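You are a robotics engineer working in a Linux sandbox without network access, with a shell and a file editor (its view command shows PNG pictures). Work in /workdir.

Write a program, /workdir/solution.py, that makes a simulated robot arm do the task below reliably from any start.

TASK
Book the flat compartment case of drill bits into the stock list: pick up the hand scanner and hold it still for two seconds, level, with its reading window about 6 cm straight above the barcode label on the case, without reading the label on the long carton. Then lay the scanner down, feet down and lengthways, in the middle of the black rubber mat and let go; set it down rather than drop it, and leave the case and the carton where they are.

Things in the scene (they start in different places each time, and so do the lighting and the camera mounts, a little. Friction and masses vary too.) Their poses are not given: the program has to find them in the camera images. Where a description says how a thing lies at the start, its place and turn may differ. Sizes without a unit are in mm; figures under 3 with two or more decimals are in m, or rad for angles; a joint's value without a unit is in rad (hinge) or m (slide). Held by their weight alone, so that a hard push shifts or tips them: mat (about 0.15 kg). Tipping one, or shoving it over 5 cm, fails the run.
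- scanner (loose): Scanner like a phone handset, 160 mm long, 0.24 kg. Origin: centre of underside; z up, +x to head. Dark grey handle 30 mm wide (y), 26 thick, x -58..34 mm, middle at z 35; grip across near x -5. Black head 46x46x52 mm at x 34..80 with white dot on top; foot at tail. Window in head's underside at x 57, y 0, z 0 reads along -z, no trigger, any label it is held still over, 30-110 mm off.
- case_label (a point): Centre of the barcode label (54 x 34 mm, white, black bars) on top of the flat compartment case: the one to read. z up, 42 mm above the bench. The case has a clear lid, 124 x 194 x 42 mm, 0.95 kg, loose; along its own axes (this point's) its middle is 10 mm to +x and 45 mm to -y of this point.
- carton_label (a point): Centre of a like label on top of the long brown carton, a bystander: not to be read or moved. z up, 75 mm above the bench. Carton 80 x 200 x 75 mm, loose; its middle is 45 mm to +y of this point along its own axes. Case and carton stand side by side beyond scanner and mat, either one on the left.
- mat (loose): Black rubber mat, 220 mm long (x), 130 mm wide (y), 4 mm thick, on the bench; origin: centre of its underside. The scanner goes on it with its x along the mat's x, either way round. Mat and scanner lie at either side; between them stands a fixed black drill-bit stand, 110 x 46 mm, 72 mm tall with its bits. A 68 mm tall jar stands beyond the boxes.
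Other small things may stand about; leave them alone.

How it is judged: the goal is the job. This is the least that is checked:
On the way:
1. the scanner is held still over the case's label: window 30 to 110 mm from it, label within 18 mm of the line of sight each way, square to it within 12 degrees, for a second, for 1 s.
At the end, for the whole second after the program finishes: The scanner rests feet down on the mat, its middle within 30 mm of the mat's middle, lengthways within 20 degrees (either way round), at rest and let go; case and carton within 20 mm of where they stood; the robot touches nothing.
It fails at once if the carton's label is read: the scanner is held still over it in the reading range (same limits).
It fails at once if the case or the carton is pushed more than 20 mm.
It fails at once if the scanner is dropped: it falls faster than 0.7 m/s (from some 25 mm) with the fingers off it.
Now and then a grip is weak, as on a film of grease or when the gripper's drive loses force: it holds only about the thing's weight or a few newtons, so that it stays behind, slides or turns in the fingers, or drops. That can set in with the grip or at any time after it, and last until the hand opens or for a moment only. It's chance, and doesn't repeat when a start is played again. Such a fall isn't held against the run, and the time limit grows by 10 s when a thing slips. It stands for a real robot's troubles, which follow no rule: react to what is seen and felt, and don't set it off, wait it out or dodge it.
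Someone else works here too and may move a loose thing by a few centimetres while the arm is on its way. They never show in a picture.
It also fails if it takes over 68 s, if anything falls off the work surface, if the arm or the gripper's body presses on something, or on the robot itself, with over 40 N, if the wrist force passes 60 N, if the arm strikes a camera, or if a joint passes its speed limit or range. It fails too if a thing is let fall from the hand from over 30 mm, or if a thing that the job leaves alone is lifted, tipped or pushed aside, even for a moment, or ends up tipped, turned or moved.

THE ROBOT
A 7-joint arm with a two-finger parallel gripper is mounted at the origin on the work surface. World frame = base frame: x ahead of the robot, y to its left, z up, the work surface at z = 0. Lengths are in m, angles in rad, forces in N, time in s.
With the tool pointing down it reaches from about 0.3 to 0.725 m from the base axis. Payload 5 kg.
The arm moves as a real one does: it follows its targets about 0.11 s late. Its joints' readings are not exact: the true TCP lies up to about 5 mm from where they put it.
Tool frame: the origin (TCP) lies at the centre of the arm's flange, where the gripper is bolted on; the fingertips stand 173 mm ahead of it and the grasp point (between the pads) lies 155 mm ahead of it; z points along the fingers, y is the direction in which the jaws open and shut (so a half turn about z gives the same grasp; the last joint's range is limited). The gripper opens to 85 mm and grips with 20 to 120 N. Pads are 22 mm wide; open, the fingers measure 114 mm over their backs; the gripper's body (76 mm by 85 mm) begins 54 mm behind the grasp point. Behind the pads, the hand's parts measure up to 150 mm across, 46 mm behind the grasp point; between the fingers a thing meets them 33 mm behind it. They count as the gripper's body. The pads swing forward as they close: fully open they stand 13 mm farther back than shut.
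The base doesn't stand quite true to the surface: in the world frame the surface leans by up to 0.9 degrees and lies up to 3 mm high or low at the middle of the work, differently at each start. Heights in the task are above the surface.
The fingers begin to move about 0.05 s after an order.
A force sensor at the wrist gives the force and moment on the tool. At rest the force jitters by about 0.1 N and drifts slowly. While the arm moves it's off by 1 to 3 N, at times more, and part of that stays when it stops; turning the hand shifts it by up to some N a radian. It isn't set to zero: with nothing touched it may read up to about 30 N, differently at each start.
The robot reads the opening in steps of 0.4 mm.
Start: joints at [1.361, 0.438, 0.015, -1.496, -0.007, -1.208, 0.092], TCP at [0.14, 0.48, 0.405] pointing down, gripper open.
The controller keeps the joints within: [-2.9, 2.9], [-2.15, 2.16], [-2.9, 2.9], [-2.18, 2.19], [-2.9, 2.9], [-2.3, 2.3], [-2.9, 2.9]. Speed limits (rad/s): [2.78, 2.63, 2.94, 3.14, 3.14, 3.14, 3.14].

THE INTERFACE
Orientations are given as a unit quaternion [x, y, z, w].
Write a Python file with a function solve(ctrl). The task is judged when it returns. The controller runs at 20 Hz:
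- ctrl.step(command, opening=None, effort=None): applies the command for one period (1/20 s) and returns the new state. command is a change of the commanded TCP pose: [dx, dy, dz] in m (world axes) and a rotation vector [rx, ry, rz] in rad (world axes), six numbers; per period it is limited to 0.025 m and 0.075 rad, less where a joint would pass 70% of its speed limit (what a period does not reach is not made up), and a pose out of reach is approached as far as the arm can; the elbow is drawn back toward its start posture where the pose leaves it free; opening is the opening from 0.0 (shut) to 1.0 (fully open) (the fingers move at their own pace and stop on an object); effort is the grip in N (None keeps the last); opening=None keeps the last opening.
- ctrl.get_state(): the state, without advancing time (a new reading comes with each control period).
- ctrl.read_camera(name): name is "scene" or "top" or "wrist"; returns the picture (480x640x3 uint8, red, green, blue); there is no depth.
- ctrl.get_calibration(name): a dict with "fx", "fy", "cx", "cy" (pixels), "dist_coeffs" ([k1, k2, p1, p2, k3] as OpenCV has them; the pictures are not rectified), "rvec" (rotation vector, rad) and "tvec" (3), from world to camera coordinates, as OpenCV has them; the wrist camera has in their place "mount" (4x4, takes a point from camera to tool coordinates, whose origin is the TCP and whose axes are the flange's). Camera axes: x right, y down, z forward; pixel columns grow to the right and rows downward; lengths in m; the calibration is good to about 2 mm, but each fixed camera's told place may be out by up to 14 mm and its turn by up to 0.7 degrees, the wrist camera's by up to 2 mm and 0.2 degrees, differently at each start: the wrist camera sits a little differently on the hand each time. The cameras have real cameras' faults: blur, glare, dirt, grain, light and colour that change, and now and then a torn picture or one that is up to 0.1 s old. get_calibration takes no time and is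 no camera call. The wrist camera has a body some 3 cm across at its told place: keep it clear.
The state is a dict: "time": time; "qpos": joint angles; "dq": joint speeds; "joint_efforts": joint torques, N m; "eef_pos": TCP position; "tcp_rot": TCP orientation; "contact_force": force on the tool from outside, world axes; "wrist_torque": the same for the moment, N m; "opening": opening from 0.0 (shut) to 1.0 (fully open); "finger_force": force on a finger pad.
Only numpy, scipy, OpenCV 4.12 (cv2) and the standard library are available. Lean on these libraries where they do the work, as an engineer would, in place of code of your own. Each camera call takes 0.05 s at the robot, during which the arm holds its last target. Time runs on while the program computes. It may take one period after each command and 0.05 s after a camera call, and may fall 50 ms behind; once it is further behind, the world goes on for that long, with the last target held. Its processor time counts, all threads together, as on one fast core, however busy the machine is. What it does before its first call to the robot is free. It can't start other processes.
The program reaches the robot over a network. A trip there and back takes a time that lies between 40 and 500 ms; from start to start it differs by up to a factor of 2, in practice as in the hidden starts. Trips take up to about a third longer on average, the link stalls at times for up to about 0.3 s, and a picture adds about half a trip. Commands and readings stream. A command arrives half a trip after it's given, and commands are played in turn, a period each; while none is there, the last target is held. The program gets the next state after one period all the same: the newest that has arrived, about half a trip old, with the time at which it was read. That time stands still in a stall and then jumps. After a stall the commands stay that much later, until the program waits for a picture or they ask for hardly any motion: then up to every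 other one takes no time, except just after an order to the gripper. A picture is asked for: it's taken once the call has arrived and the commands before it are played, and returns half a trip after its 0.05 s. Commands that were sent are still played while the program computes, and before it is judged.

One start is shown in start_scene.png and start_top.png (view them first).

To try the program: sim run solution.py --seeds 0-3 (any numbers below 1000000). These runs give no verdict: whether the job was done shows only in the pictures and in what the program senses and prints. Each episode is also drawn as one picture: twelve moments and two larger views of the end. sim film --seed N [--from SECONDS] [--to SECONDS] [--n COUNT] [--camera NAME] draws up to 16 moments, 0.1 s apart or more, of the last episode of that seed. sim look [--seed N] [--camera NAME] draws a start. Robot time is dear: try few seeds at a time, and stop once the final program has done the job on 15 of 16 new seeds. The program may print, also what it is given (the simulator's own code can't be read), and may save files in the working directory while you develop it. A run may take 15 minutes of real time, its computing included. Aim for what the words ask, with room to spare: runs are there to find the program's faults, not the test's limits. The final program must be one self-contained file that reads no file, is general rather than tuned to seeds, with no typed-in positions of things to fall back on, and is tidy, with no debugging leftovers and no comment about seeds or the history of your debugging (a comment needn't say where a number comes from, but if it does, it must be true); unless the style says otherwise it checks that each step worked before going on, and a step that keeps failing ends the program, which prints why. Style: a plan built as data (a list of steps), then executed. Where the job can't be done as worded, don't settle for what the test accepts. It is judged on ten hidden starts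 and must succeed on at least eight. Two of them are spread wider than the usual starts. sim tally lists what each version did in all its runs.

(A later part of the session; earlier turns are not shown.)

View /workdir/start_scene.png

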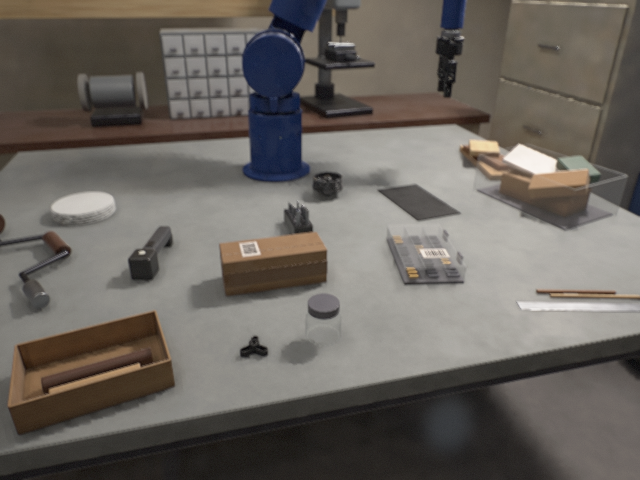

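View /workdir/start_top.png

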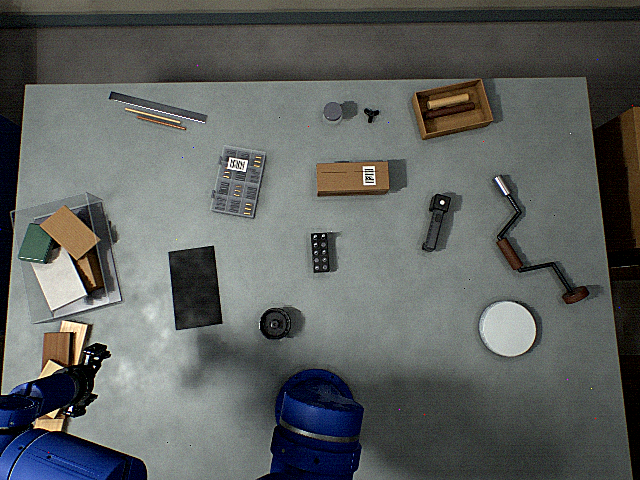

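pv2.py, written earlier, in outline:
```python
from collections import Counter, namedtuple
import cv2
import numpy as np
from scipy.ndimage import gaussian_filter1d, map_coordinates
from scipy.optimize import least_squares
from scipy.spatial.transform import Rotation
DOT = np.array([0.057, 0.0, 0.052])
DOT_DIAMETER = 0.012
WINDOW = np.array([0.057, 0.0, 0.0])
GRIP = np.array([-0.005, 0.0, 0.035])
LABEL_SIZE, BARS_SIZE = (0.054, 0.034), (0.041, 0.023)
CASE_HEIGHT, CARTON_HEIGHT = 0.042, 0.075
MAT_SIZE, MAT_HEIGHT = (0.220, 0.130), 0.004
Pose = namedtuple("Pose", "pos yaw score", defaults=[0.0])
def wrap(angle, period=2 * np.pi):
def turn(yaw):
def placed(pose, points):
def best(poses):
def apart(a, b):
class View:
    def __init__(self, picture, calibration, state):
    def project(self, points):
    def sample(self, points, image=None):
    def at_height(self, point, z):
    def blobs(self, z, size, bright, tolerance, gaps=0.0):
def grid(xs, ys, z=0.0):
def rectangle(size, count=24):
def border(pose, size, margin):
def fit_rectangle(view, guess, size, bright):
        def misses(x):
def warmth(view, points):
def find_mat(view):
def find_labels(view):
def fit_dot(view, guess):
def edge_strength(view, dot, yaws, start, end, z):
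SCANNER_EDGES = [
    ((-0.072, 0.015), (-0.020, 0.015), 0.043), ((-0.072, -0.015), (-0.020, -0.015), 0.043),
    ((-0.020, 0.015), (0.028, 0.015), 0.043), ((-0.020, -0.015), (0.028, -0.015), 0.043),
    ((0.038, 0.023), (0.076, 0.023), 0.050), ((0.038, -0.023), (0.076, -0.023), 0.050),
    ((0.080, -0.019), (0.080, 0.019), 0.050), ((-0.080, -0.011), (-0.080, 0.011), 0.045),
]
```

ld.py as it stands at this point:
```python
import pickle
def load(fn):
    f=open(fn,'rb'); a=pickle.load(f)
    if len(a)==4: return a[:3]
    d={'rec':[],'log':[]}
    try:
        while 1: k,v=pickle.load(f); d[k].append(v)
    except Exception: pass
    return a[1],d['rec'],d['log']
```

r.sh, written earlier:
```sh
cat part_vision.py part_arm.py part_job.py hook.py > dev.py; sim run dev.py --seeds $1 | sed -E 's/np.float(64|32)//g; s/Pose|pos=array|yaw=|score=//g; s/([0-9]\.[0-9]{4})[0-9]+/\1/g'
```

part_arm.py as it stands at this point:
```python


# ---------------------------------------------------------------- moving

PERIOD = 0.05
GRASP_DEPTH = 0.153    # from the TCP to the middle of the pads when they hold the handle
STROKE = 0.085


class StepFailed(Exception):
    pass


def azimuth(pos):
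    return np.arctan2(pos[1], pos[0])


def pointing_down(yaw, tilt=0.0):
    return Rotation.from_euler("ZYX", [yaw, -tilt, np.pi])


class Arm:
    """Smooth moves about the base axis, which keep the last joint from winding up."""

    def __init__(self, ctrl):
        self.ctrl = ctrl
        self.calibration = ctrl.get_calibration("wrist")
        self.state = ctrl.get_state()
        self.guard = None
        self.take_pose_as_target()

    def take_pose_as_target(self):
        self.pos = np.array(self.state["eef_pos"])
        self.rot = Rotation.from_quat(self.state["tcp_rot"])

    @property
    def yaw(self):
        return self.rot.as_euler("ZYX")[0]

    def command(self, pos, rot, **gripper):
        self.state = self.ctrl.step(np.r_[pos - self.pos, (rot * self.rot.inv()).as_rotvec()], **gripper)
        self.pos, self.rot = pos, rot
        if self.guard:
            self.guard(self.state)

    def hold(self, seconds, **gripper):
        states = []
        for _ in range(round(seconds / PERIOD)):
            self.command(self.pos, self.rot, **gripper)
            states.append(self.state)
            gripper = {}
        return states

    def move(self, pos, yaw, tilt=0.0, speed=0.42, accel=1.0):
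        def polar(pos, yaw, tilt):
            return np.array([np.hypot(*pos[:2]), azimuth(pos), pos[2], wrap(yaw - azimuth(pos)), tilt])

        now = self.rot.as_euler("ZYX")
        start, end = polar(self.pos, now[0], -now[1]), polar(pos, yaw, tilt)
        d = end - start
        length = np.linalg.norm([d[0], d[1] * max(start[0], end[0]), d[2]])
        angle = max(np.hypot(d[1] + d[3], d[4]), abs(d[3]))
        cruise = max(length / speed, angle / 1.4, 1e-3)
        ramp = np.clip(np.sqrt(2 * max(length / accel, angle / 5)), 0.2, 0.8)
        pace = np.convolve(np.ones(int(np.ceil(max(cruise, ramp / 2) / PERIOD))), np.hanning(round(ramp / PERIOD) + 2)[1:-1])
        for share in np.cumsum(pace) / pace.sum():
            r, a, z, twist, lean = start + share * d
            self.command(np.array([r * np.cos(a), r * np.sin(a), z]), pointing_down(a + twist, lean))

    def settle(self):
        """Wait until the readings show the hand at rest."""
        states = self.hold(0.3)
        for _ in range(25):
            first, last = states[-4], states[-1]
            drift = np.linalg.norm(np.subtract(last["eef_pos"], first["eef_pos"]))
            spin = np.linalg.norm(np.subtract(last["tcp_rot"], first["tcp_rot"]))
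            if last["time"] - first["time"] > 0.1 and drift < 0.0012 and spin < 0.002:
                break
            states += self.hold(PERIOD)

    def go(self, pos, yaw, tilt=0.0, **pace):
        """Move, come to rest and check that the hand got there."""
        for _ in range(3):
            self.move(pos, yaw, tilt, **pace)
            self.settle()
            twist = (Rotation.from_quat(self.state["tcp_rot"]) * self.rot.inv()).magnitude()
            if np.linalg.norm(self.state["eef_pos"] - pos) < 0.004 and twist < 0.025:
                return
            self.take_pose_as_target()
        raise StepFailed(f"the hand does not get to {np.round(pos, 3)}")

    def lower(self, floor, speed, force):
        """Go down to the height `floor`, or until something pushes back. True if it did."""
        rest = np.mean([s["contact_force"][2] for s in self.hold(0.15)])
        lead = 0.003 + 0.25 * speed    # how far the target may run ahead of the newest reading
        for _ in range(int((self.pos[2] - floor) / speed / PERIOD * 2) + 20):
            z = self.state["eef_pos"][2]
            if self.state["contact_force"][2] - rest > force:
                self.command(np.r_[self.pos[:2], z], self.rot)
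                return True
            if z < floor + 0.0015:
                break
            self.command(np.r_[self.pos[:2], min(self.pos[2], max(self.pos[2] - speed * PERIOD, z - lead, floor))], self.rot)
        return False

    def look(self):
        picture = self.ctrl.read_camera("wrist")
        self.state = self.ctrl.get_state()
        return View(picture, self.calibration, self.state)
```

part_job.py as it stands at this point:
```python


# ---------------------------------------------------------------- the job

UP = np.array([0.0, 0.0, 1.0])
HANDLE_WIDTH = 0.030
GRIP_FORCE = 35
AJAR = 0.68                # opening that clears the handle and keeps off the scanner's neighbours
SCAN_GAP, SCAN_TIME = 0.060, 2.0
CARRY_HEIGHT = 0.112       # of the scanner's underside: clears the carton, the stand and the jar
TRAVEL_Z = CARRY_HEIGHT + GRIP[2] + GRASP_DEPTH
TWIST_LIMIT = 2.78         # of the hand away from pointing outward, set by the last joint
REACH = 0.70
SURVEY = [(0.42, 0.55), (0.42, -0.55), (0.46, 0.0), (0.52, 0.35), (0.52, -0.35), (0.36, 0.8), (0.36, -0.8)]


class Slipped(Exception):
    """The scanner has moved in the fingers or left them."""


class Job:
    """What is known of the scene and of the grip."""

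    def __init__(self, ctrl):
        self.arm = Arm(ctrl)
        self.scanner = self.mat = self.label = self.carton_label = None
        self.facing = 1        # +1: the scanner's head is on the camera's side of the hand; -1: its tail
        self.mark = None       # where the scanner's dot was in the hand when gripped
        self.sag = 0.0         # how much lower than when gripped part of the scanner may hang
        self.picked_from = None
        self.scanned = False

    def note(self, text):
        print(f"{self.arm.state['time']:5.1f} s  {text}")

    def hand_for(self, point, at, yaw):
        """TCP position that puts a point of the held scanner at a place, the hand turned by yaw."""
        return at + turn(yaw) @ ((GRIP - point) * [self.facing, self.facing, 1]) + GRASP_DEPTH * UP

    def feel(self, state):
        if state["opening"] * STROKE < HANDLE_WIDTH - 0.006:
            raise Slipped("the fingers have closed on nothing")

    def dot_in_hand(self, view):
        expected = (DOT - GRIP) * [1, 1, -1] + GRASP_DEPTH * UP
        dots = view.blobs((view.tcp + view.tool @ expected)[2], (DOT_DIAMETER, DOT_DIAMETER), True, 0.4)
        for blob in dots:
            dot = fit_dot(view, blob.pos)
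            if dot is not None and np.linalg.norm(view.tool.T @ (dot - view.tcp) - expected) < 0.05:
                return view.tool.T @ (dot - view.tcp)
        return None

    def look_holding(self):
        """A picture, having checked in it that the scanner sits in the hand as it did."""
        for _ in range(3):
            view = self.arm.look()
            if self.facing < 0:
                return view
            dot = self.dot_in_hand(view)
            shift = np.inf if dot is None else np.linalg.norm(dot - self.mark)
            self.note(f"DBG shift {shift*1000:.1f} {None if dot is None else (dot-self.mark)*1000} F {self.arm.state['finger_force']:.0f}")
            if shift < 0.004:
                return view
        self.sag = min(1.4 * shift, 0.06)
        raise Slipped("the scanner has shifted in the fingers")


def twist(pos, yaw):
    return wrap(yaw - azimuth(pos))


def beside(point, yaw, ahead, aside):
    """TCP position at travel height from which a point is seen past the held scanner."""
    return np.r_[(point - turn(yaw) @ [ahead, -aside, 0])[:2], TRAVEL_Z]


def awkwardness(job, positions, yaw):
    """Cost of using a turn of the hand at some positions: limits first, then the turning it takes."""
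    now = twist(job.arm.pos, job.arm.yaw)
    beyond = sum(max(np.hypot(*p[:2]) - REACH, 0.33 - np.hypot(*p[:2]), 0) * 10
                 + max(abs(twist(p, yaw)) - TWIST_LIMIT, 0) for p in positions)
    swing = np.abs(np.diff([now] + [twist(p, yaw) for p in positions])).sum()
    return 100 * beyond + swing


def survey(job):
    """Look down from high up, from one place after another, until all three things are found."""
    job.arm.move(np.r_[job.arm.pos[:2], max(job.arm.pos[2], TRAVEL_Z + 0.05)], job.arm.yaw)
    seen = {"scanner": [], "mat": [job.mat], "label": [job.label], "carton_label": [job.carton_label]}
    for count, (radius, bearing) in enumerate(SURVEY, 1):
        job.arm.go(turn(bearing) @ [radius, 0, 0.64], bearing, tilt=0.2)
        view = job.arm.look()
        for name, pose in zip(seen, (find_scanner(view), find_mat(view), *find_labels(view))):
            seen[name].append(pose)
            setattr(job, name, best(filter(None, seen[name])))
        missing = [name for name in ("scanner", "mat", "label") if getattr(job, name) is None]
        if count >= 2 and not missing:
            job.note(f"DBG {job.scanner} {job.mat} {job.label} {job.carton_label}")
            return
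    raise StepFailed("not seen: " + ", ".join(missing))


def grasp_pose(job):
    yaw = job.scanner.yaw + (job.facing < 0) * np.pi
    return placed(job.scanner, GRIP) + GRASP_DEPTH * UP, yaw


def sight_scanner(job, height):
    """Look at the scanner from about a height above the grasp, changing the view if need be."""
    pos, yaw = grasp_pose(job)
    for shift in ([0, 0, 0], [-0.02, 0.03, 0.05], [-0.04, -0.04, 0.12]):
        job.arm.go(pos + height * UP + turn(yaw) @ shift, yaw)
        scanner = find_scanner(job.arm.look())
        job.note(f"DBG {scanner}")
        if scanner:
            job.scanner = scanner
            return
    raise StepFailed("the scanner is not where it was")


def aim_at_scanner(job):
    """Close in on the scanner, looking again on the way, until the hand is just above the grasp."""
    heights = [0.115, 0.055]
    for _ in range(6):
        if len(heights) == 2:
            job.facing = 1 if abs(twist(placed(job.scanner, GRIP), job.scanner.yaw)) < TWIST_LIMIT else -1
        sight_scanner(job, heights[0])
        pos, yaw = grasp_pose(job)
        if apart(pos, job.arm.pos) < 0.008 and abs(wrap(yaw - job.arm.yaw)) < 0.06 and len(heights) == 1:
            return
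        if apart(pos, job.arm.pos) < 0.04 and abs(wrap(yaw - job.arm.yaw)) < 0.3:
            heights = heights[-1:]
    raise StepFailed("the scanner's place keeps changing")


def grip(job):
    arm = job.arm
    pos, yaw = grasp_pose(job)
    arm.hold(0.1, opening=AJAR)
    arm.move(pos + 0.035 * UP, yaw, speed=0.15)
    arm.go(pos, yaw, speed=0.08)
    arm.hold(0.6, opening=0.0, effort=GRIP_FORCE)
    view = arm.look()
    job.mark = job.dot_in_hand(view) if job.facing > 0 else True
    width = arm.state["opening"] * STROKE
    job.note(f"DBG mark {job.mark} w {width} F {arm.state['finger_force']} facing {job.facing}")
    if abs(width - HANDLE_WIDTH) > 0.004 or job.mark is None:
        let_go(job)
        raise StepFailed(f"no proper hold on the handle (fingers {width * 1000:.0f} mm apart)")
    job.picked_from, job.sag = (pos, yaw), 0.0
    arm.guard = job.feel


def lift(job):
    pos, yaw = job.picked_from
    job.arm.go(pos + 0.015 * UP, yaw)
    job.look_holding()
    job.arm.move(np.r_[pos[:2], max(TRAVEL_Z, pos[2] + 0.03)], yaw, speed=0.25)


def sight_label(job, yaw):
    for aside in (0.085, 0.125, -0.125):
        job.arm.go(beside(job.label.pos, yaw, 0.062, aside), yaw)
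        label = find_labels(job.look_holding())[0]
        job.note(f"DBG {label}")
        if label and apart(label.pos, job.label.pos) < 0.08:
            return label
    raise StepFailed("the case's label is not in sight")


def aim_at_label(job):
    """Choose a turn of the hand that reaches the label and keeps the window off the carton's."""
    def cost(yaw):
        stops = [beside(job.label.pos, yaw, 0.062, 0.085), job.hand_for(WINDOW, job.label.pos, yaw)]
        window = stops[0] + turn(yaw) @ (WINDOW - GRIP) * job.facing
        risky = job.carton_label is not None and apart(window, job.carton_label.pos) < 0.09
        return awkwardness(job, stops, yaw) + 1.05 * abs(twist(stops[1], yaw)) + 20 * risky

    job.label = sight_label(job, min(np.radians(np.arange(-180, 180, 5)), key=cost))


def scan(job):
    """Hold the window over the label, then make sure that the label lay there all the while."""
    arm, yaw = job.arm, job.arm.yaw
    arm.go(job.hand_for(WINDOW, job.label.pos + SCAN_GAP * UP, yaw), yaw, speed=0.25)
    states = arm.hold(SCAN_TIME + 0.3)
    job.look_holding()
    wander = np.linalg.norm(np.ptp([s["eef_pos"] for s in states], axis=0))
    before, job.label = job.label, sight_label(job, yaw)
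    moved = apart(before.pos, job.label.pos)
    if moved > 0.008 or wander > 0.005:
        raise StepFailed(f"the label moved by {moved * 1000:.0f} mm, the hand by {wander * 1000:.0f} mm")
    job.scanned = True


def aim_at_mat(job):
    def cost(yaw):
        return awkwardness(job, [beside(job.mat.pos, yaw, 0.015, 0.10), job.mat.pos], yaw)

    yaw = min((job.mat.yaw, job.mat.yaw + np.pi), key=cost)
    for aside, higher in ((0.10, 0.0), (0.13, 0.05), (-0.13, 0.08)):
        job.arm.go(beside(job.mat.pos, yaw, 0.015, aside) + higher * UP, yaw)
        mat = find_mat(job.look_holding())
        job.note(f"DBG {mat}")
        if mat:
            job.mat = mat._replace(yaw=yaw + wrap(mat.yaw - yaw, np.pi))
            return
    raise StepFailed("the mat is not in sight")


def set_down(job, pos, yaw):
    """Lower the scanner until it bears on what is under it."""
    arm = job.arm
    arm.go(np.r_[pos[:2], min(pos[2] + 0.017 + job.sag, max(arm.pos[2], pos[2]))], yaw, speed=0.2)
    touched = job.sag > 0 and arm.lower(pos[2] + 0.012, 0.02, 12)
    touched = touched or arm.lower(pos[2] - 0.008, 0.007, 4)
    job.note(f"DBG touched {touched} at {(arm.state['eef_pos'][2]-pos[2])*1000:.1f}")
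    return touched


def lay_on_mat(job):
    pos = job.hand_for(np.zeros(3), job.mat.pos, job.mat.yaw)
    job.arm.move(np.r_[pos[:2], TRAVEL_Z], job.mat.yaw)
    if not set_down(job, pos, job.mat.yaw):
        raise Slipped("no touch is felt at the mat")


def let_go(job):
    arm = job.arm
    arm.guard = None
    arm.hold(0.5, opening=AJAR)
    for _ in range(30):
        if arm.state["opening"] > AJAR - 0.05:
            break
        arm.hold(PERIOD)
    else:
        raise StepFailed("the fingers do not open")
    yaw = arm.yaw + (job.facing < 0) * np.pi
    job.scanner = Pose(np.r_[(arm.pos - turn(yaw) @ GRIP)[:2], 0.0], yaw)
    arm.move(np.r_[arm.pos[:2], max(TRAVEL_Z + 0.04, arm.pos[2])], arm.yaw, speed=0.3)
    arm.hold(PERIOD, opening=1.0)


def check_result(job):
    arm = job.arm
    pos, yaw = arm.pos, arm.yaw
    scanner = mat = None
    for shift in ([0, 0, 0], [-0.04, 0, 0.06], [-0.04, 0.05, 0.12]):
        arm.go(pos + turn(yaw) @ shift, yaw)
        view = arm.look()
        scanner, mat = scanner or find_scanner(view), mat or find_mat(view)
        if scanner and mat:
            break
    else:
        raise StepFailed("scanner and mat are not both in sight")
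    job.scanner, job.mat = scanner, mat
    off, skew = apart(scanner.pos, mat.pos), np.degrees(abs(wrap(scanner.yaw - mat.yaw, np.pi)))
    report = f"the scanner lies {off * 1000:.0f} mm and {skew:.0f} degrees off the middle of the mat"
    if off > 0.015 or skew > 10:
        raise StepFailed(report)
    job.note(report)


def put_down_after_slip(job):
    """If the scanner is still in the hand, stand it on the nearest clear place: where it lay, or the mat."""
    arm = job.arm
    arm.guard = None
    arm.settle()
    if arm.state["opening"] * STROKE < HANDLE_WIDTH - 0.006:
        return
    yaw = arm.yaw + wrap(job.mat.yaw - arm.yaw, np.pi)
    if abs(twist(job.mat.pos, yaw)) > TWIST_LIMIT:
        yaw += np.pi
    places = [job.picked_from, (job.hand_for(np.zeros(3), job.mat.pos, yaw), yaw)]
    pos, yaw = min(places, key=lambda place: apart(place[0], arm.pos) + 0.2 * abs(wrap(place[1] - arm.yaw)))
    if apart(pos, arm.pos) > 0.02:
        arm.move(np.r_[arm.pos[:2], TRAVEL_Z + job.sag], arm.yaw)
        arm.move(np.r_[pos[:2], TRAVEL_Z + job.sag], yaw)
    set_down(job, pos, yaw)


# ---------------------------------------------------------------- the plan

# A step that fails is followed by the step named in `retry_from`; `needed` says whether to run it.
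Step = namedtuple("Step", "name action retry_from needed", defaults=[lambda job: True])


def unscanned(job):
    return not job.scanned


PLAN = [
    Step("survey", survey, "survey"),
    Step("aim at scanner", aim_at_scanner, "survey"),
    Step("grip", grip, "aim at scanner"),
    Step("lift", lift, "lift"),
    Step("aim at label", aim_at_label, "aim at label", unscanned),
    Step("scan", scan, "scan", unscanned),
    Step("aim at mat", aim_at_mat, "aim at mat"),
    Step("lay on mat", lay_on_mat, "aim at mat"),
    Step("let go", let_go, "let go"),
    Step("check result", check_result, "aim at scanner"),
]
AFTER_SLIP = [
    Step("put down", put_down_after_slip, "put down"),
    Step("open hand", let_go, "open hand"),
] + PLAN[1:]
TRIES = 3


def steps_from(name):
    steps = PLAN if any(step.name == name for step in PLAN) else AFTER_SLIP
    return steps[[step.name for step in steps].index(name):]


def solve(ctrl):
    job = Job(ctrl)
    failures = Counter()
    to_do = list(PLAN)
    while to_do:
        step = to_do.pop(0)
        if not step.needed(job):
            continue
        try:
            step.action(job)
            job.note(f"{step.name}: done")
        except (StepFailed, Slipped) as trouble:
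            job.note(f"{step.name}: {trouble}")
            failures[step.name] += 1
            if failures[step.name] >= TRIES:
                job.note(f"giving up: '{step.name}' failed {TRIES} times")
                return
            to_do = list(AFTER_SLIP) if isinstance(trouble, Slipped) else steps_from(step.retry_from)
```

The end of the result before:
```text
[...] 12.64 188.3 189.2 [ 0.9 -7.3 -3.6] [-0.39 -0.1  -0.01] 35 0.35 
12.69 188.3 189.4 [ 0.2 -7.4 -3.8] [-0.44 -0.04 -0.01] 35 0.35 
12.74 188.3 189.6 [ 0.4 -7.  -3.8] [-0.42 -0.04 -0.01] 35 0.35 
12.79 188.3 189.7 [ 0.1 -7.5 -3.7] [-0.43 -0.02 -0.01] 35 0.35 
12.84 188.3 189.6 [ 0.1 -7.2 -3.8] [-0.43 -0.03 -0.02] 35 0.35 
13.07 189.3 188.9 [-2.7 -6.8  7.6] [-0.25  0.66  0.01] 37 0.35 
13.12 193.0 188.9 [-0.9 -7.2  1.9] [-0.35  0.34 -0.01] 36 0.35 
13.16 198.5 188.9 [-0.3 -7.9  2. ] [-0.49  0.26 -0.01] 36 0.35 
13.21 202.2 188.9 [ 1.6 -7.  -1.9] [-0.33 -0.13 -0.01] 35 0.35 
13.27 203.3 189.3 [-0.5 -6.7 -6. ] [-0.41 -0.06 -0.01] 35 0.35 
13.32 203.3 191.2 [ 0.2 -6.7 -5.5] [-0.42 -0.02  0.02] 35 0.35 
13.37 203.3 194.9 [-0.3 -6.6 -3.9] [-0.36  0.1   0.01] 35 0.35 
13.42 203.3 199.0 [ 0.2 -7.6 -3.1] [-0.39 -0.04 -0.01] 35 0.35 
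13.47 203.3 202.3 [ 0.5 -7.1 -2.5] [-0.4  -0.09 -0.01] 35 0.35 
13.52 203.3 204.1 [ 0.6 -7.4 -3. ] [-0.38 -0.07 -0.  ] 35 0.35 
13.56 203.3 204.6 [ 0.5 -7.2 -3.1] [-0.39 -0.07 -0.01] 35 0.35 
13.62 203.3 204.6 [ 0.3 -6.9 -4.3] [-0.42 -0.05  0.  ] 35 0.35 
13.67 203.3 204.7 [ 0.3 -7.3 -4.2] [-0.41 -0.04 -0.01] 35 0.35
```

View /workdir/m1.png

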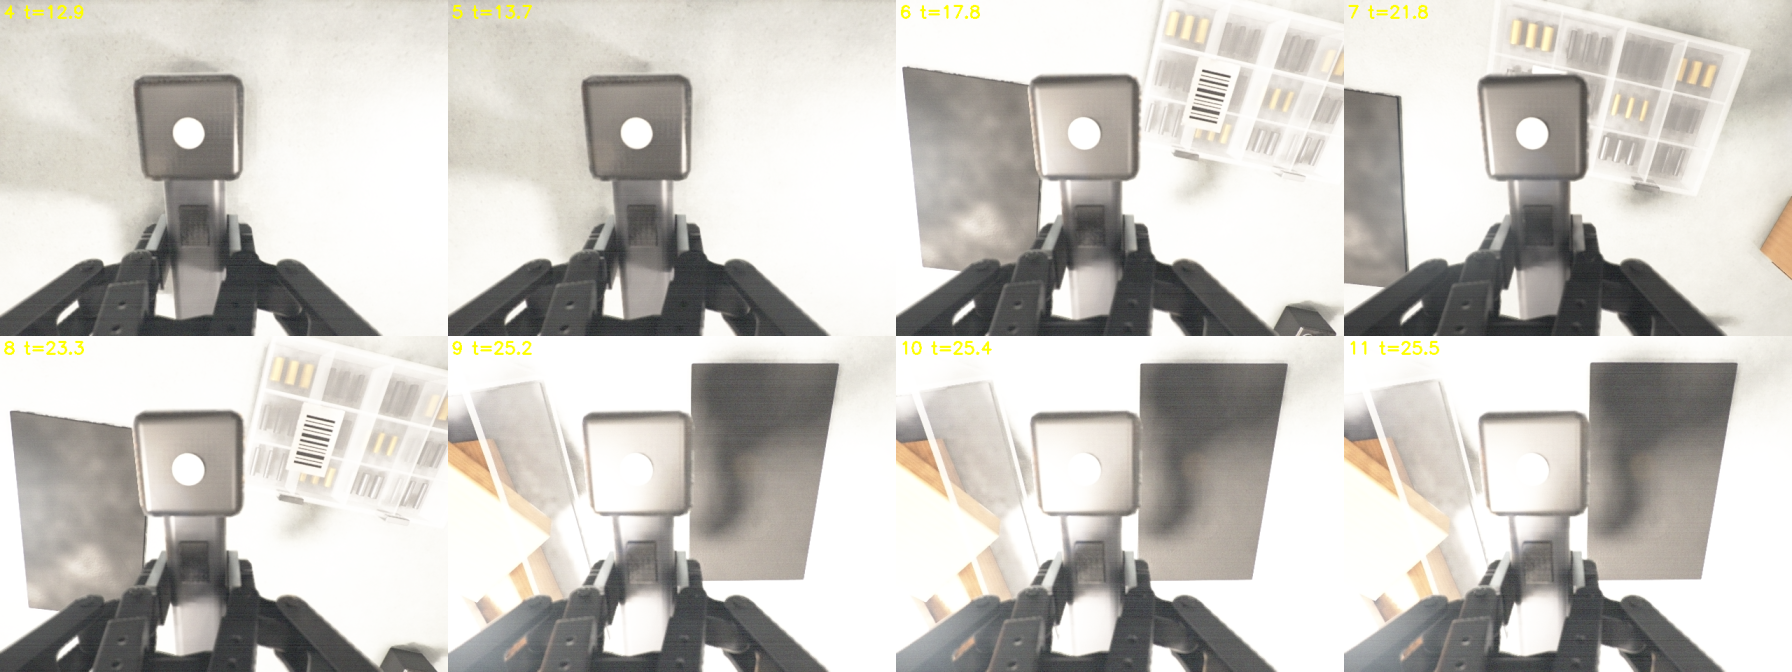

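```bash
cd /workdir; cat > part_hand.py <<'E'


class Outline:
    """The held scanner's edges as seen when it was gripped, to tell later whether it has shifted."""

    SHIFTS = np.stack(np.meshgrid(np.arange(-0.012, 0.0125, 0.001), np.arange(-0.003, 0.022, 0.003),
                                  np.radians(np.arange(-24, 25, 3))), axis=-1).reshape(-1, 3)    # along, down, pitch
    SLIGHT = np.all(np.abs(SHIFTS) < [0.0025, 0.0035, np.radians(3.5)], axis=1)

    def __init__(self, view, facing):
        field = self.directions(view)
        rows, columns = np.nonzero(cv2.Canny(cv2.GaussianBlur(view.grey, (0, 0), 1.2).astype(np.uint8), 8, 16))
        rays = np.column_stack([columns, rows, np.ones(len(rows))]) @ np.linalg.inv(view.to_pixels @ view.tool).T
        eye = view.tool.T @ (view.eye - view.tcp) - [0, 0, GRASP_DEPTH]
        points = eye + rays * (GRIP[2] - HANDLE_TOP - eye[2]) / rays[:, 2:]    # from the grasp point, tool axes
        x, y = points[:, 0] * facing + GRIP[0], np.abs(points[:, 1])
        on_scanner = (np.abs(x) < 0.082) & (y < np.where(x > 0.034, 0.025, 0.016))
        clear_of_fingers = (points[:, 0] > 0.02) | ((y < 0.009) & (points[:, 0] > -0.03))
        chosen = np.flatnonzero(on_scanner & clear_of_fingers)
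        chosen = chosen[::len(chosen) // 400 + 1]
        self.points, self.edges = points[chosen], field[rows[chosen], columns[chosen]]

    @staticmethod
    def directions(view):
        """Edge directions as complex numbers of length up to 1, the same whichever side is brighter."""
        smooth = cv2.GaussianBlur(view.grey, (0, 0), 1.2)
        slope = cv2.Sobel(smooth, -1, 1, 0, scale=1 / 8) + 1j * cv2.Sobel(smooth, -1, 0, 1, scale=1 / 8)
        return slope ** 2 / (np.abs(slope) ** 2 + 4)

    def sag(self, view):
        """How much lower part of the scanner may hang now; 0 if it has not shifted."""
        along, down, pitch = self.SHIFTS.T[..., None]
        x, y, z = self.points.T
        moved = np.stack(np.broadcast_arrays(x * np.cos(pitch) - z * np.sin(pitch) + along, y,
                                             x * np.sin(pitch) + z * np.cos(pitch) + down + GRASP_DEPTH), axis=-1)
        columns, rows = np.rint(view.project(moved @ view.tool.T + view.tcp)).astype(int).transpose(2, 0, 1)
        found = self.directions(view)[rows.clip(0, 479), columns.clip(0, 639)]
        match = (found @ self.edges.conj()).real / np.square(np.abs(self.edges)).sum()
        self.dbg = f"{match[self.SLIGHT].max():.2f} {match[~self.SLIGHT].max():.2f} {(self.SHIFTS[match.argmax()]*[1000,1000,57.3]).round()}"
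        if match[self.SLIGHT].max() > max(0.9 * match.max(), 0.25):
            return 0.0
        if match.max() < 0.4:
            return 0.06
        _, down, pitch = self.SHIFTS[match.argmax()]
        return 0.008 + max(down, 0) + 0.085 * abs(np.sin(pitch))
E
sed -i 's/^GRIP = np.array.*/&\nHANDLE_WIDTH, HANDLE_TOP = 0.030, 0.048/' part_vision.py; sed -i '/^HANDLE_WIDTH = 0.030/d' part_job.py
cat part_vision.py part_arm.py part_hand.py > pv2.py; cat > t3.py <<'E'
import sys,time
from pv2 import *
from ld import load
for fn in sys.argv[1:]:
    c,rec,log=load(fn); o=None; print(fn)
    for i,(im,s) in enumerate(rec):
        if s['opening']>.45: o=None; prev=(im,s); continue
        v=View(im,c,s)
        if o is None:
            sc=find_scanner(View(prev[0],c,prev[1])); fac=1 if sc is None or v.tool[:2,0]@turn(sc.yaw)[:2,0]>0 else -1
            if '110674' in fn and i<8: fac=-1
            o=Outline(v,fac); v0=v; print(' ref',i,fac,len(o.points),end=' '); 
            if s['eef_pos'][2]<.22: print('tau',(v.tool.T@(rec[i+1][1]['wrist_torque']-[l[2] for l in log if l[2]['time']<s['time'] and l[2]['opening']>.6][-1]['wrist_torque'])).round(3)*fac if i+1<len(rec) else '')
            continue
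        t=time.time(); r=o.sag(v); print('  ',i,round(r,3),o.dbg,round(time.time()-t,2))
E
python3 t3.py data/r219110674.pkl data/r2197* data/r2198*
```

```text
data/r219110674.pkl
 ref 6 -1 383 tau [ 0.009 -0.087  0.011]
   7 0.0 0.89 0.74 [0. 0. 0.] 11.3
 ref 12 1 392 tau [ 0.001 -0.048  0.015]
   13 0.0 0.92 0.81 [0. 0. 0.] 0.15
data/r219714752.pkl
 ref 4 1 398 tau [ 0.024 -0.064 -0.007]
   5 0.0 0.90 0.89 [0. 0. 3.] 0.19
   6 0.0 0.79 0.75 [0. 3. 0.] 0.15
   7 0.0 0.80 0.74 [0. 3. 0.] 0.16
   8 0.0 0.79 0.75 [0. 3. 0.] 0.15
   9 0.0 0.71 0.68 [ 1.  3. -3.] 0.15
data/r219714831.pkl
 ref 4 -1 321 tau [ 0.002 -0.05  -0.014]
   5 0.0 0.98 0.73 [0. 0. 0.] 0.14
   6 0.0 0.73 0.60 [0. 0. 0.] 0.13
   7 0.0 0.73 0.61 [0. 0. 0.] 4.97
   8 0.0 0.73 0.60 [0. 0. 0.] 0.16
   9 0.0 0.69 0.61 [0. 0. 0.] 0.12
data/r219714900.pkl
 ref 4 1 377 tau [-0.017 -0.039 -0.014]
   5 0.0 0.82 0.68 [0. 0. 0.] 0.22
   6 0.0 0.64 0.61 [-1.  0.  3.] 1.69
   7 0.0 0.61 0.60 [-1.  0.  3.] 0.14
   8 0.0 0.64 0.61 [-1.  0.  3.] 0.14
   9 0.0 0.59 0.56 [0. 0. 0.] 0.14
   10 0.0 0.57 0.55 [0. 0. 0.] 0.14
   11 0.0 0.58 0.55 [0. 0. 0.] 0.14
 ref 14 1 382 tau [ 0.002 -0.047  0.002]
   15 0.0 0.88 0.73 [0. 0. 0.] 0.42
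   16 0.0 0.76 0.68 [-1.  0.  3.] 0.14
   17 0.0 0.76 0.67 [-1.  0.  3.] 0.13
   18 0.0 0.74 0.67 [-1.  0.  3.] 0.13
 ref 21 1 388 tau [ 0.012 -0.063  0.005]
   22 0.0 0.87 0.71 [0. 0. 0.] 3.77
   23 0.0 0.71 0.64 [0. 0. 0.] 0.16
   24 0.0 0.71 0.64 [0. 0. 0.] 0.15
   25 0.0 0.71 0.63 [0. 0. 0.] 0.14
data/r219715110.pkl
 ref 4 1 368 tau [-0.004 -0.045  0.015]
   5 0.0 0.94 0.76 [0. 0. 0.] 0.13
   6 0.0 0.78 0.69 [0. 0. 0.] 0.13
   7 0.0 0.72 0.62 [0. 0. 0.] 0.13
   8 0.0 0.78 0.67 [0. 0. 0.] 0.13
   9 0.0 0.82 0.77 [0. 0. 0.] 0.12
data/r219800992.pkl
 ref 4 1 371 tau [-0.002 -0.033  0.014]
   5 0.0 0.97 0.81 [0. 0. 0.] 0.15
   6 0.0 0.72 0.64 [0. 0. 0.] 0.13
   7 0.0 0.73 0.63 [0. 0. 0.] 0.14
   8 0.0 0.72 0.64 [0. 0. 0.] 0.13
   9 0.0 0.71 0.63 [0. 0. 0.] 0.13
data/r219805240.pkl
 ref 4 1 368 tau [-0.01  -0.027  0.011]
   5 0.0 0.91 0.83 [0. 0. 3.] 0.17
   6 0.0 0.75 0.73 [0. 0. 3.] 0.14
   7 0.0 0.75 0.73 [0. 0. 3.] 0.13
   8 0.0 0.74 0.73 [0. 0. 3.] 0.13
 ref 11 1 397 tau [ 0.026 -0.002 -0.002]
   12 0.0 0.95 0.76 [0. 0. 0.] 0.91
   13 0.0 0.83 0.73 [0. 0. 0.] 0.14
   14 0.0 0.80 0.72 [0. 0. 0.] 0.14
   15 0.0 0.83 0.73 [0. 0. 0.] 0.14
   16 0.0 0.88 0.78 [0. 0. 0.] 0.15
```

```bash
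cd /workdir; python3 - <<'E'
s=open('part_hand.py').read()
a=s.index("        along, down, pitch = self"); b=s.index("        self.dbg")
s=s[:a]+'''        field, match = self.directions(view), []
        x, y, z = self.points.T
        for shifts in np.array_split(self.SHIFTS, 30):
            along, down, pitch = shifts.T[..., None]
            moved = np.stack(np.broadcast_arrays(x * np.cos(pitch) - z * np.sin(pitch) + along, y,
                                                 x * np.sin(pitch) + z * np.cos(pitch) + down + GRASP_DEPTH), axis=-1)
            columns, rows = np.rint(view.project(moved @ view.tool.T + view.tcp)).astype(int).transpose(2, 0, 1)
            match.append((field[rows.clip(0, 479), columns.clip(0, 639)] * self.edges.conj()).real.sum(axis=1))
        match = np.concatenate(match) / np.square(np.abs(self.edges)).sum()
'''+s[b:]
s=s.replace("// 400","// 250").replace("np.arange(-24, 25, 3)","np.arange(-30, 31, 3)").replace("return 0.06","return 0.05")
open('part_hand.py','w').write(s)

s=open('part_arm.py').read()
a=s.index("    def lower("); b=s.index("    def look")
s=s[:a]+'''    def lower(self, floor, force):
        """Creep down to the height `floor`, or until something pushes back. True if it did."""
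        speed, lead = 0.006, 0.0024    # the arm is stiff: its target may be only this far below its reading
        rest = np.mean([s["contact_force"][2] for s in self.hold(0.15)])
        for _ in range(int((self.pos[2] - floor) / speed / PERIOD * 2) + 40):
            z = self.state["eef_pos"][2]
            if self.state["contact_force"][2] - rest > force:
                self.command(np.r_[self.pos[:2], z + 0.0005], self.rot)
                return True
            if z < floor + 0.001:
                break
            target = max(self.pos[2] - speed * PERIOD, z - lead, floor)
            self.command(np.r_[self.pos[:2], min(target, self.pos[2])], self.rot)
        return False

'''+s[b:]
open('part_arm.py','w').write(s)

s=open('part_job.py').read()
a=s.index("    def dot_in_hand"); b=s.index("def twist")
s=s[:a]+'''    def look_holding(self):
        """A picture, having checked in it that the scanner sits in the hand as it did."""
        for _ in range(2):
            view = self.arm.look()
            self.sag = self.outline.sag(view)
            self.note(f"DBG outline {self.outline.dbg} F {self.arm.state['finger_force']:.0f}")
            if not self.sag and self.arm.state["finger_force"] > GRIP_FORCE / 3:
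                return view
        raise Slipped("the scanner has shifted in the fingers" if self.sag else "the grip has gone weak")


'''+s[b:]
s=s.replace("self.mark = None       # where the scanner's dot was in the hand when gripped","self.outline = None")
s=s.replace("    job.mark = job.dot_in_hand(view) if job.facing > 0 else True\n","").replace("mark {job.mark} ","").replace(" or job.mark is None","")
s=s.replace("job.picked_from, job.sag = (pos, yaw), 0.0","job.picked_from, job.outline, job.sag = (pos, yaw), Outline(view, job.facing), 0.0")
s=s.replace("GRIP_FORCE = 35","GRIP_FORCE, FULL_FORCE = 70, 120").replace("CARRY_HEIGHT = 0.112 ","CARRY_HEIGHT = 0.122 ")
a=s.index("def set_down"); b=s.index("def let_go")
s=s[:a]+'''def set_down(job, pos, yaw):
    """Lower the scanner until it bears on what is under it. True if that was felt.

    It goes down tail first, by a hair: it then gives way by turning between the pads, which softens
    the touch. One that hangs askew is pressed on until it stands level.
    """
    arm = job.arm
    tilt = 0.0 if job.sag else 0.04 * job.facing
    pos = pos - turn(yaw) @ [GRASP_DEPTH * np.sin(tilt), 0, 0]
    arm.go(np.r_[pos[:2], min(pos[2] + 0.019 + job.sag, max(arm.pos[2], pos[2]))], yaw, tilt, speed=0.2)
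    touched = arm.lower(pos[2] - 0.007, 22 if job.sag else 3.5)
    job.note(f"DBG touched {touched} at {(arm.state['eef_pos'][2]-pos[2])*1000:.1f}")
    return touched


def lay_on_mat(job):
    pos = job.hand_for(np.zeros(3), job.mat.pos, job.mat.yaw)
    job.arm.move(np.r_[pos[:2], TRAVEL_Z], job.mat.yaw)
    if not set_down(job, pos, job.mat.yaw):
        job.note("no touch was felt, though the scanner is down at the mat")


'''+s[b:]
s=s.replace("""    arm.guard = None
    arm.settle()
""","""    arm.guard = None
    arm.hold(PERIOD, opening=0.0, effort=FULL_FORCE)
    arm.settle()
""")
s=s.replace("([0, 0, 0], [-0.02, 0.03, 0.05], [-0.04, -0.04, 0.12])","([0, 0, 0], [-0.04, 0.06, 0.04], [-0.05, -0.07, 0.08], [-0.08, 0, 0.16])")
s=s.replace("([0, 0, 0], [-0.04, 0, 0.06], [-0.04, 0.05, 0.12])","([0, 0, 0], [-0.05, 0.07, 0.04], [-0.05, -0.08, 0.08], [-0.08, 0, 0.16])")
open('part_job.py','w').write(s)
E
sed -i 's/part_arm.py part_job.py/part_arm.py part_hand.py part_job.py/' r.sh; bash r.sh 0-0; bash r.sh 6-12
```

```text
seed 0: ran (33.3 s, 1.74 s of it while the program computed)
  peaks (forces smoothed over 0.04 s; joint_speed as a share of its limit): {'wrist_N': 10.1, 'joint_speed': 0.37}
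  printed:
    data/r220038130.pkl
      5.8 s  DBG (([ 0.3796, -0.3555,  0.    ]), (3.7350), (3.5913)) (([0.5084, 0.3911, 0.0061]), (0.1146), (0.9791)) (([0.651 , 0.2035, 0.0579]), (0.0636), (1.0)) (([ 0.5919, -0.2048,  0.0825]), (3.1166), (1.0))
      5.8 s  survey: done
      9.0 s  DBG (([ 0.3805, -0.3546,  0.0064]), (3.7350), (3.5584))
     10.3 s  DBG (([ 0.3804, -0.3542,  0.0041]), (3.7350), (3.6154))
     10.3 s  aim at scanner: done
     12.5 s  DBG w 0.0286 F 69.2785 facing 1
     12.5 s  grip: done
     13.2 s  DBG outline 0.84 0.72 [0. 0. 0.] F 69
     14.1 s  lift: done
     17.5 s  DBG outline 0.67 0.64 [-1.  0.  3.] F 69
     17.5 s  DBG (([0.657 , 0.2036, 0.044 ]), (0.0627), (0.875))
     17.5 s  aim at label: done
     21.5 s  DBG outline 0.65 0.64 [ 0.  3. -3.] F 69
     22.8 s  DBG outline 0.67 0.65 [-1.  0.  3.] F 69
     22.8 s  DBG (([0.658 , 0.203 , 0.0438]), (0.0625), (0.9687))
     22.8 s  scan: done
     24.9 s  DBG outline 0.60 0.59 [ 0.  3. -3.] F 69
     24.9 s  DBG (([0.51  , 0.3926, 0.0059]), (0.1177), (0.8645))
     24.9 s  aim at mat: done
     29.5 s  DBG touched True at 9.2
     29.5 s  lay on mat: done
     31.0 s  let go: done
     31.8 s  the scanner lies 2 mm and 1 degrees off the middle of the mat
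     31.8 s  check result: done
seed 0 drawn, picture: /workdir/pics/film_18_0.png
1 run
seed 6: ran (36.53 s, 3.57 s of it while the program computed)
  peaks (forces smoothed over 0.04 s; joint_speed as a share of its limit): {'wrist_N': 11.58, 'joint_speed': 0.29}
  printed:
    data/r220085977.pkl
      7.1 s  DBG (([ 0.3572, -0.2787,  0.    ]), (5.3232), (3.4074)) (([0.4164, 0.2692, 0.006 ]), (3.0575), (1.0)) (([ 0.649 , -0.0408,  0.0373]), (2.1104), (1.0)) (([0.6322, 0.1466, 0.0693]), (2.7060), (1.0))
      7.1 s  survey: done
     10.1 s  DBG (([ 0.3579, -0.2788,  0.0046]), (5.3232), (3.6168))
     11.5 s  DBG (([ 0.3578, -0.2789,  0.0048]), (5.3232), (3.8147))
     11.5 s  aim at scanner: done
     14.0 s  DBG w 0.0290 F 69.1715 facing 1
     14.0 s  grip: done
     15.2 s  DBG outline 0.63 0.58 [0. 0. 0.] F 69
     16.2 s  lift: done
     18.9 s  DBG outline 0.51 0.48 [0. 0. 0.] F 69
     18.9 s  DBG (([ 0.6468, -0.037 ,  0.0418]), (2.1114), (1.0))
     18.9 s  aim at label: done
     23.1 s  DBG outline 0.53 0.51 [0. 0. 0.] F 69
     24.4 s  DBG outline 0.54 0.48 [0. 0. 0.] F 69
     24.4 s  DBG (([ 0.6474, -0.0382,  0.0437]), (2.1105), (1.0))
     24.4 s  scan: done
     27.5 s  DBG outline 0.47 0.43 [ 0. -3.  3.] F 69
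     27.5 s  DBG (([0.4161, 0.2695, 0.0073]), (3.0588), (0.8437))
     27.5 s  aim at mat: done
     32.7 s  DBG touched True at 4.3
     32.7 s  lay on mat: done
     34.2 s  let go: done
     35.1 s  the scanner lies 2 mm and 0 degrees off the middle of the mat
     35.1 s  check result: done
seed 7: ran (33.93 s, 2.24 s of it while the program computed)
  peaks (forces smoothed over 0.04 s; joint_speed as a share of its limit): {'wrist_N': 13.81, 'joint_speed': 0.4}
  printed:
    data/r220086005.pkl
      6.5 s  DBG (([0.3824, 0.2305, 0.    ]), (5.8948), (3.1264)) (([ 0.3721, -0.329 , -0.0026]), (0.1628), (0.9791)) (([0.5281, 0.0773, 0.04  ]), (2.1875), (1.0)) (([ 0.6563, -0.1983,  0.0743]), (0.4257), (1.0))
      6.5 s  survey: done
      9.6 s  DBG (([0.3821, 0.2302, 0.0027]), (5.8948), (3.4264))
     10.7 s  DBG (([0.3827, 0.2314, 0.0037]), (5.8948), (3.4087))
     10.7 s  aim at scanner: done
     13.3 s  DBG w 0.0290 F 69.1874 facing 1
     13.3 s  grip: done
     14.1 s  DBG outline 0.96 0.84 [0. 0. 0.] F 69
     15.1 s  lift: done
     17.2 s  DBG outline 0.86 0.79 [0. 0. 0.] F 69
     17.2 s  DBG (([0.5274, 0.0787, 0.0431]), (2.1887), (1.0))
     17.2 s  aim at label: done
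     20.9 s  DBG outline 0.85 0.80 [0. 0. 0.] F 69
     22.4 s  DBG outline 0.87 0.80 [0. 0. 0.] F 69
     22.4 s  DBG (([0.5273, 0.0792, 0.0431]), (2.1887), (1.0))
     22.4 s  scan: done
     24.9 s  DBG outline 0.86 0.82 [0. 0. 0.] F 69
     24.9 s  DBG (([ 0.3732, -0.3289, -0.0027]), (0.1611), (0.9895))
     24.9 s  aim at mat: done
     30.0 s  DBG touched True at 4.5
     30.0 s  lay on mat: done
     31.6 s  let go: done
     32.4 s  the scanner lies 2 mm and 0 degrees off the middle of the mat
     32.4 s  check result: done
seed 8: ran (48.4 s, 3.23 s of it while the program computed)
  peaks (forces smoothed over 0.04 s; joint_speed as a share of its limit): {'wrist_N': 28.91, 'joint_speed': 0.45}; upsets: ['scanner was moved 16 mm at 9.0 s']
  printed:
    data/r220085982.pkl
      6.6 s  DBG (([ 0.3769, -0.1814,  0.    ]), (1.8151), (3.2080)) (([0.3883, 0.2261, 0.0014]), (3.0751), (0.9895)) (([0.61  , 0.2067, 0.0392]), (0.2265), (1.0)) (([ 0.5791, -0.2231,  0.0667]), (2.6889), (1.0))
      6.6 s  survey: done
     10.1 s  DBG (([ 0.3882, -0.168 ,  0.0009]), (1.8151), (3.5860))
     11.8 s  DBG (([ 0.3871, -0.1678,  0.0013]), (1.8195), (3.6809))
     11.8 s  aim at scanner: done
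     14.0 s  DBG w 0.0298 F 10.6620 facing 1
     14.0 s  grip: done
     14.8 s  DBG outline 0.48 0.77 [ 1. 18.  0.] F 11
     15.0 s  DBG outline 0.50 0.79 [ 1. 18.  0.] F 11
     15.0 s  lift: the scanner has shifted in the fingers
     20.3 s  DBG touched False at -6.2
     20.3 s  put down: done
     22.0 s  open hand: done
     23.0 s  DBG (([ 0.388 , -0.1677,  0.0014]), (1.8195), (3.5559))
     24.1 s  DBG (([ 0.3879, -0.1681,  0.0009]), (1.8195), (3.7990))
     24.1 s  aim at scanner: done
     26.4 s  DBG w 0.0290 F 67.2731 facing 1
     26.4 s  grip: done
     27.3 s  DBG outline 0.89 0.74 [0. 0. 0.] F 69
     28.2 s  lift: done
     30.4 s  DBG outline 0.81 0.75 [0. 0. 0.] F 69
     30.4 s  DBG (([0.6088, 0.2101, 0.0457]), (0.2299), (0.8229))
     30.4 s  aim at label: done
     34.4 s  DBG outline 0.78 0.72 [0. 0. 0.] F 69
     35.8 s  DBG outline 0.81 0.73 [0. 0. 0.] F 69
     35.8 s  DBG (([0.609 , 0.2093, 0.0455]), (0.2227), (0.8125))
     35.8 s  scan: done
     38.6 s  DBG outline 0.67 0.66 [0. 0. 0.] F 69
     38.6 s  DBG (([0.3888, 0.2292, 0.0015]), (3.0742), (0.9895))
     38.6 s  aim at mat: done
     44.5 s  DBG touched True at 3.5
     44.5 s  lay on mat: done
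     46.1 s  let go: done
     46.9 s  the scanner lies 2 mm and 0 degrees off the middle of the mat
     46.9 s  check result: done
seed 9: ran (34.02 s, 2.3 s of it while the program computed)
  peaks (forces smoothed over 0.04 s; joint_speed as a share of its limit): {'wrist_N': 15.91, 'joint_speed': 0.29}; upsets: ['scanner was moved 22 mm at 8.9 s']
  printed:
    data/r220085994.pkl
      6.1 s  DBG (([0.4101, 0.3509, 0.    ]), (1.7235), (3.3089)) (([ 0.3144, -0.3628,  0.0064]), (0.2099), (0.9895)) (([ 0.6104, -0.1924,  0.0346]), (1.9361), (1.0)) (([0.6163, 0.1422, 0.0639]), (3.1138), (1.0))
      6.1 s  survey: done
      9.8 s  DBG (([ 0.3912,  0.3447, -0.001 ]), (1.7016), (3.5524))
     10.9 s  DBG (([ 0.3917,  0.3434, -0.0004]), (1.7060), (3.2240))
     10.9 s  aim at scanner: done
     13.3 s  DBG w 0.0286 F 71.5062 facing 1
     13.3 s  grip: done
     14.1 s  DBG outline 0.96 0.84 [0. 0. 0.] F 69
     15.0 s  lift: done
     18.1 s  DBG outline 0.71 0.67 [ 0. -3.  3.] F 69
     18.1 s  DBG (([ 0.6113, -0.1922,  0.0395]), (1.9340), (0.9479))
     18.1 s  aim at label: done
     22.1 s  DBG outline 0.70 0.69 [0. 0. 0.] F 69
     23.5 s  DBG outline 0.70 0.68 [ 0. -3.  3.] F 69
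     23.5 s  DBG (([ 0.6111, -0.1921,  0.0395]), (1.9343), (0.9270))
     23.5 s  scan: done
     25.6 s  DBG outline 0.68 0.64 [0. 0. 0.] F 69
     25.6 s  DBG (([ 0.3146, -0.3618,  0.0057]), (0.2098), (0.8333))
     25.6 s  aim at mat: done
     30.3 s  DBG touched True at 6.4
     30.3 s  lay on mat: done
     31.8 s  let go: done
     32.6 s  the scanner lies 3 mm and 0 degrees off the middle of the mat
     32.6 s  check result: done
seed 10: ran (37.11 s, 2.74 s of it while the program computed)
  peaks (forces smoothed over 0.04 s; joint_speed as a share of its limit): {'wrist_N': 16.56, 'joint_speed': 0.38}
  printed:
    data/r220151628.pkl
      6.3 s  DBG (([ 0.363, -0.356,  0.   ]), (0.2050), (3.3713)) (([0.4802, 0.278 , 0.004 ]), (0.1707), (1.0)) (([ 0.5801, -0.1285,  0.0395]), (2.7478), (1.0)) (([0.7085, 0.185 , 0.0681]), (0.0100), (1.0))
      6.3 s  survey: done
      9.2 s  DBG (([ 0.3618, -0.3568, -0.0008]), (0.2007), (3.7946))
     10.4 s  DBG (([ 0.3633, -0.3572,  0.0011]), (0.2007), (4.0623))
     10.4 s  aim at scanner: done
     12.7 s  DBG w 0.0290 F 69.0911 facing 1
     12.7 s  grip: done
     13.6 s  DBG outline 0.92 0.78 [0. 0. 0.] F 69
     14.5 s  lift: done
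     16.6 s  DBG outline 0.83 0.76 [0. 0. 0.] F 69
     16.6 s  DBG None
     18.4 s  DBG outline 0.84 0.75 [0. 0. 0.] F 69
     18.4 s  DBG (([ 0.579 , -0.1265,  0.0402]), (2.7462), (0.9687))
     18.4 s  aim at label: done
     22.5 s  DBG outline 0.88 0.78 [0. 0. 0.] F 69
     23.7 s  DBG outline 0.84 0.75 [0. 0. 0.] F 69
     23.7 s  DBG None
     24.9 s  DBG outline 0.86 0.76 [0. 0. 0.] F 69
     24.9 s  DBG (([ 0.5786, -0.128 ,  0.0406]), (2.7433), (0.9791))
     24.9 s  scan: done
     28.0 s  DBG outline 0.85 0.76 [0. 0. 0.] F 69
     28.0 s  DBG (([0.4789, 0.2782, 0.0037]), (0.1737), (0.9375))
     28.0 s  aim at mat: done
     33.3 s  DBG touched True at 4.9
     33.3 s  lay on mat: done
     34.9 s  let go: done
     35.6 s  the scanner lies 1 mm and 0 degrees off the middle of the mat
     35.6 s  check result: done
seed 11: ran (32.47 s, 2.23 s of it while the program computed)
  peaks (forces smoothed over 0.04 s; joint_speed as a share of its limit): {'wrist_N': 13.82, 'joint_speed': 0.29}
  printed:
    data/r220156736.pkl
      6.1 s  DBG (([ 0.3585, -0.2987,  0.    ]), (6.0868), (3.2066)) (([ 0.4707,  0.2688, -0.0071]), (2.9558), (1.0)) (([ 0.5782, -0.2628,  0.0324]), (2.6204), (1.0)) (([0.6513, 0.0907, 0.0701]), (2.9091), (1.0))
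      6.1 s  survey: done
      8.6 s  DBG (([ 0.3591, -0.2984, -0.0049]), (6.0868), (3.8821))
      9.7 s  DBG (([ 0.3607, -0.2983, -0.0025]), (6.0911), (3.9163))
      9.7 s  aim at scanner: done
     11.9 s  DBG w 0.0290 F 69.0743 facing 1
     11.9 s  grip: done
     12.8 s  DBG outline 0.87 0.74 [0. 0. 0.] F 69
     13.7 s  lift: done
     15.4 s  DBG outline 0.66 0.61 [0. 0. 0.] F 69
     15.4 s  DBG (([ 0.579 , -0.263 ,  0.0394]), (2.6191), (1.0))
     15.4 s  aim at label: done
     19.2 s  DBG outline 0.66 0.61 [0. 0. 0.] F 69
     20.6 s  DBG outline 0.65 0.60 [0. 0. 0.] F 69
     20.6 s  DBG (([ 0.5786, -0.2629,  0.0387]), (2.6194), (1.0))
     20.6 s  scan: done
     23.5 s  DBG outline 0.71 0.65 [0. 0. 0.] F 69
     23.5 s  DBG (([ 0.4707,  0.2723, -0.0038]), (2.9555), (0.8541))
     23.5 s  aim at mat: done
     28.7 s  DBG touched True at 3.7
     28.7 s  lay on mat: done
     30.3 s  let go: done
     31.0 s  the scanner lies 3 mm and 0 degrees off the middle of the mat
     31.0 s  check result: done
seed 12: ran (34.19 s, 1.62 s of it while the program computed)
  peaks (forces smoothed over 0.04 s; joint_speed as a share of its limit): {'wrist_N': 20.04, 'joint_speed': 0.43}
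  printed:
    data/r220159583.pkl
      6.1 s  DBG (([0.3242, 0.2949, 0.    ]), (3.9575), (2.7958)) (([ 0.4497, -0.2764,  0.0048]), (2.9487), (1.0)) (([0.5929, 0.2129, 0.0393]), (2.4682), (1.0)) (([ 0.6679, -0.2167,  0.0747]), (0.0833), (1.0))
      6.1 s  survey: done
      9.5 s  DBG (([ 0.3257,  0.2958, -0.0013]), (3.9531), (3.4416))
     10.6 s  DBG (([ 0.3256,  0.2953, -0.001 ]), (3.9531), (3.4002))
     10.6 s  aim at scanner: done
     12.8 s  DBG w 0.0294 F 38.6250 facing -1
     12.8 s  grip: done
     13.8 s  DBG outline 0.89 0.81 [ 1.  0. -3.] F 75
     14.7 s  lift: done
     16.4 s  DBG outline 0.86 0.78 [ 1.  0. -3.] F 75
     16.4 s  DBG (([0.5946, 0.2134, 0.041 ]), (2.4656), (1.0))
     16.4 s  aim at label: done
     20.4 s  DBG outline 0.87 0.78 [ 1.  0. -3.] F 75
     22.0 s  DBG outline 0.86 0.78 [ 1.  0. -3.] F 75
     22.0 s  DBG (([0.5936, 0.2143, 0.0398]), (2.4673), (1.0))
     22.0 s  scan: done
     24.8 s  DBG outline 0.67 0.63 [ 1.  0. -3.] F 75
     24.8 s  DBG (([ 0.4498, -0.2779,  0.0043]), (2.9471), (0.9479))
     24.8 s  aim at mat: done
     30.3 s  DBG touched True at 5.2
     30.3 s  lay on mat: done
     31.9 s  let go: done
     32.8 s  the scanner lies 3 mm and 0 degrees off the middle of the mat
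     32.8 s  check result: done
seed 6 drawn, picture: /workdir/pics/film_25_6.png
seed 7 drawn, picture: /workdir/pics/film_25_7.png
seed 8 drawn, picture: /workdir/pics/film_25_8.png
seed 9 drawn, picture: /workdir/pics/film_25_9.png
seed 10 drawn, picture: /workdir/pics/film_25_10.png
seed 11 drawn, picture: /workdir/pics/film_25_11.png
seed 12 drawn, picture: /workdir/pics/film_25_12.png
7 run
```

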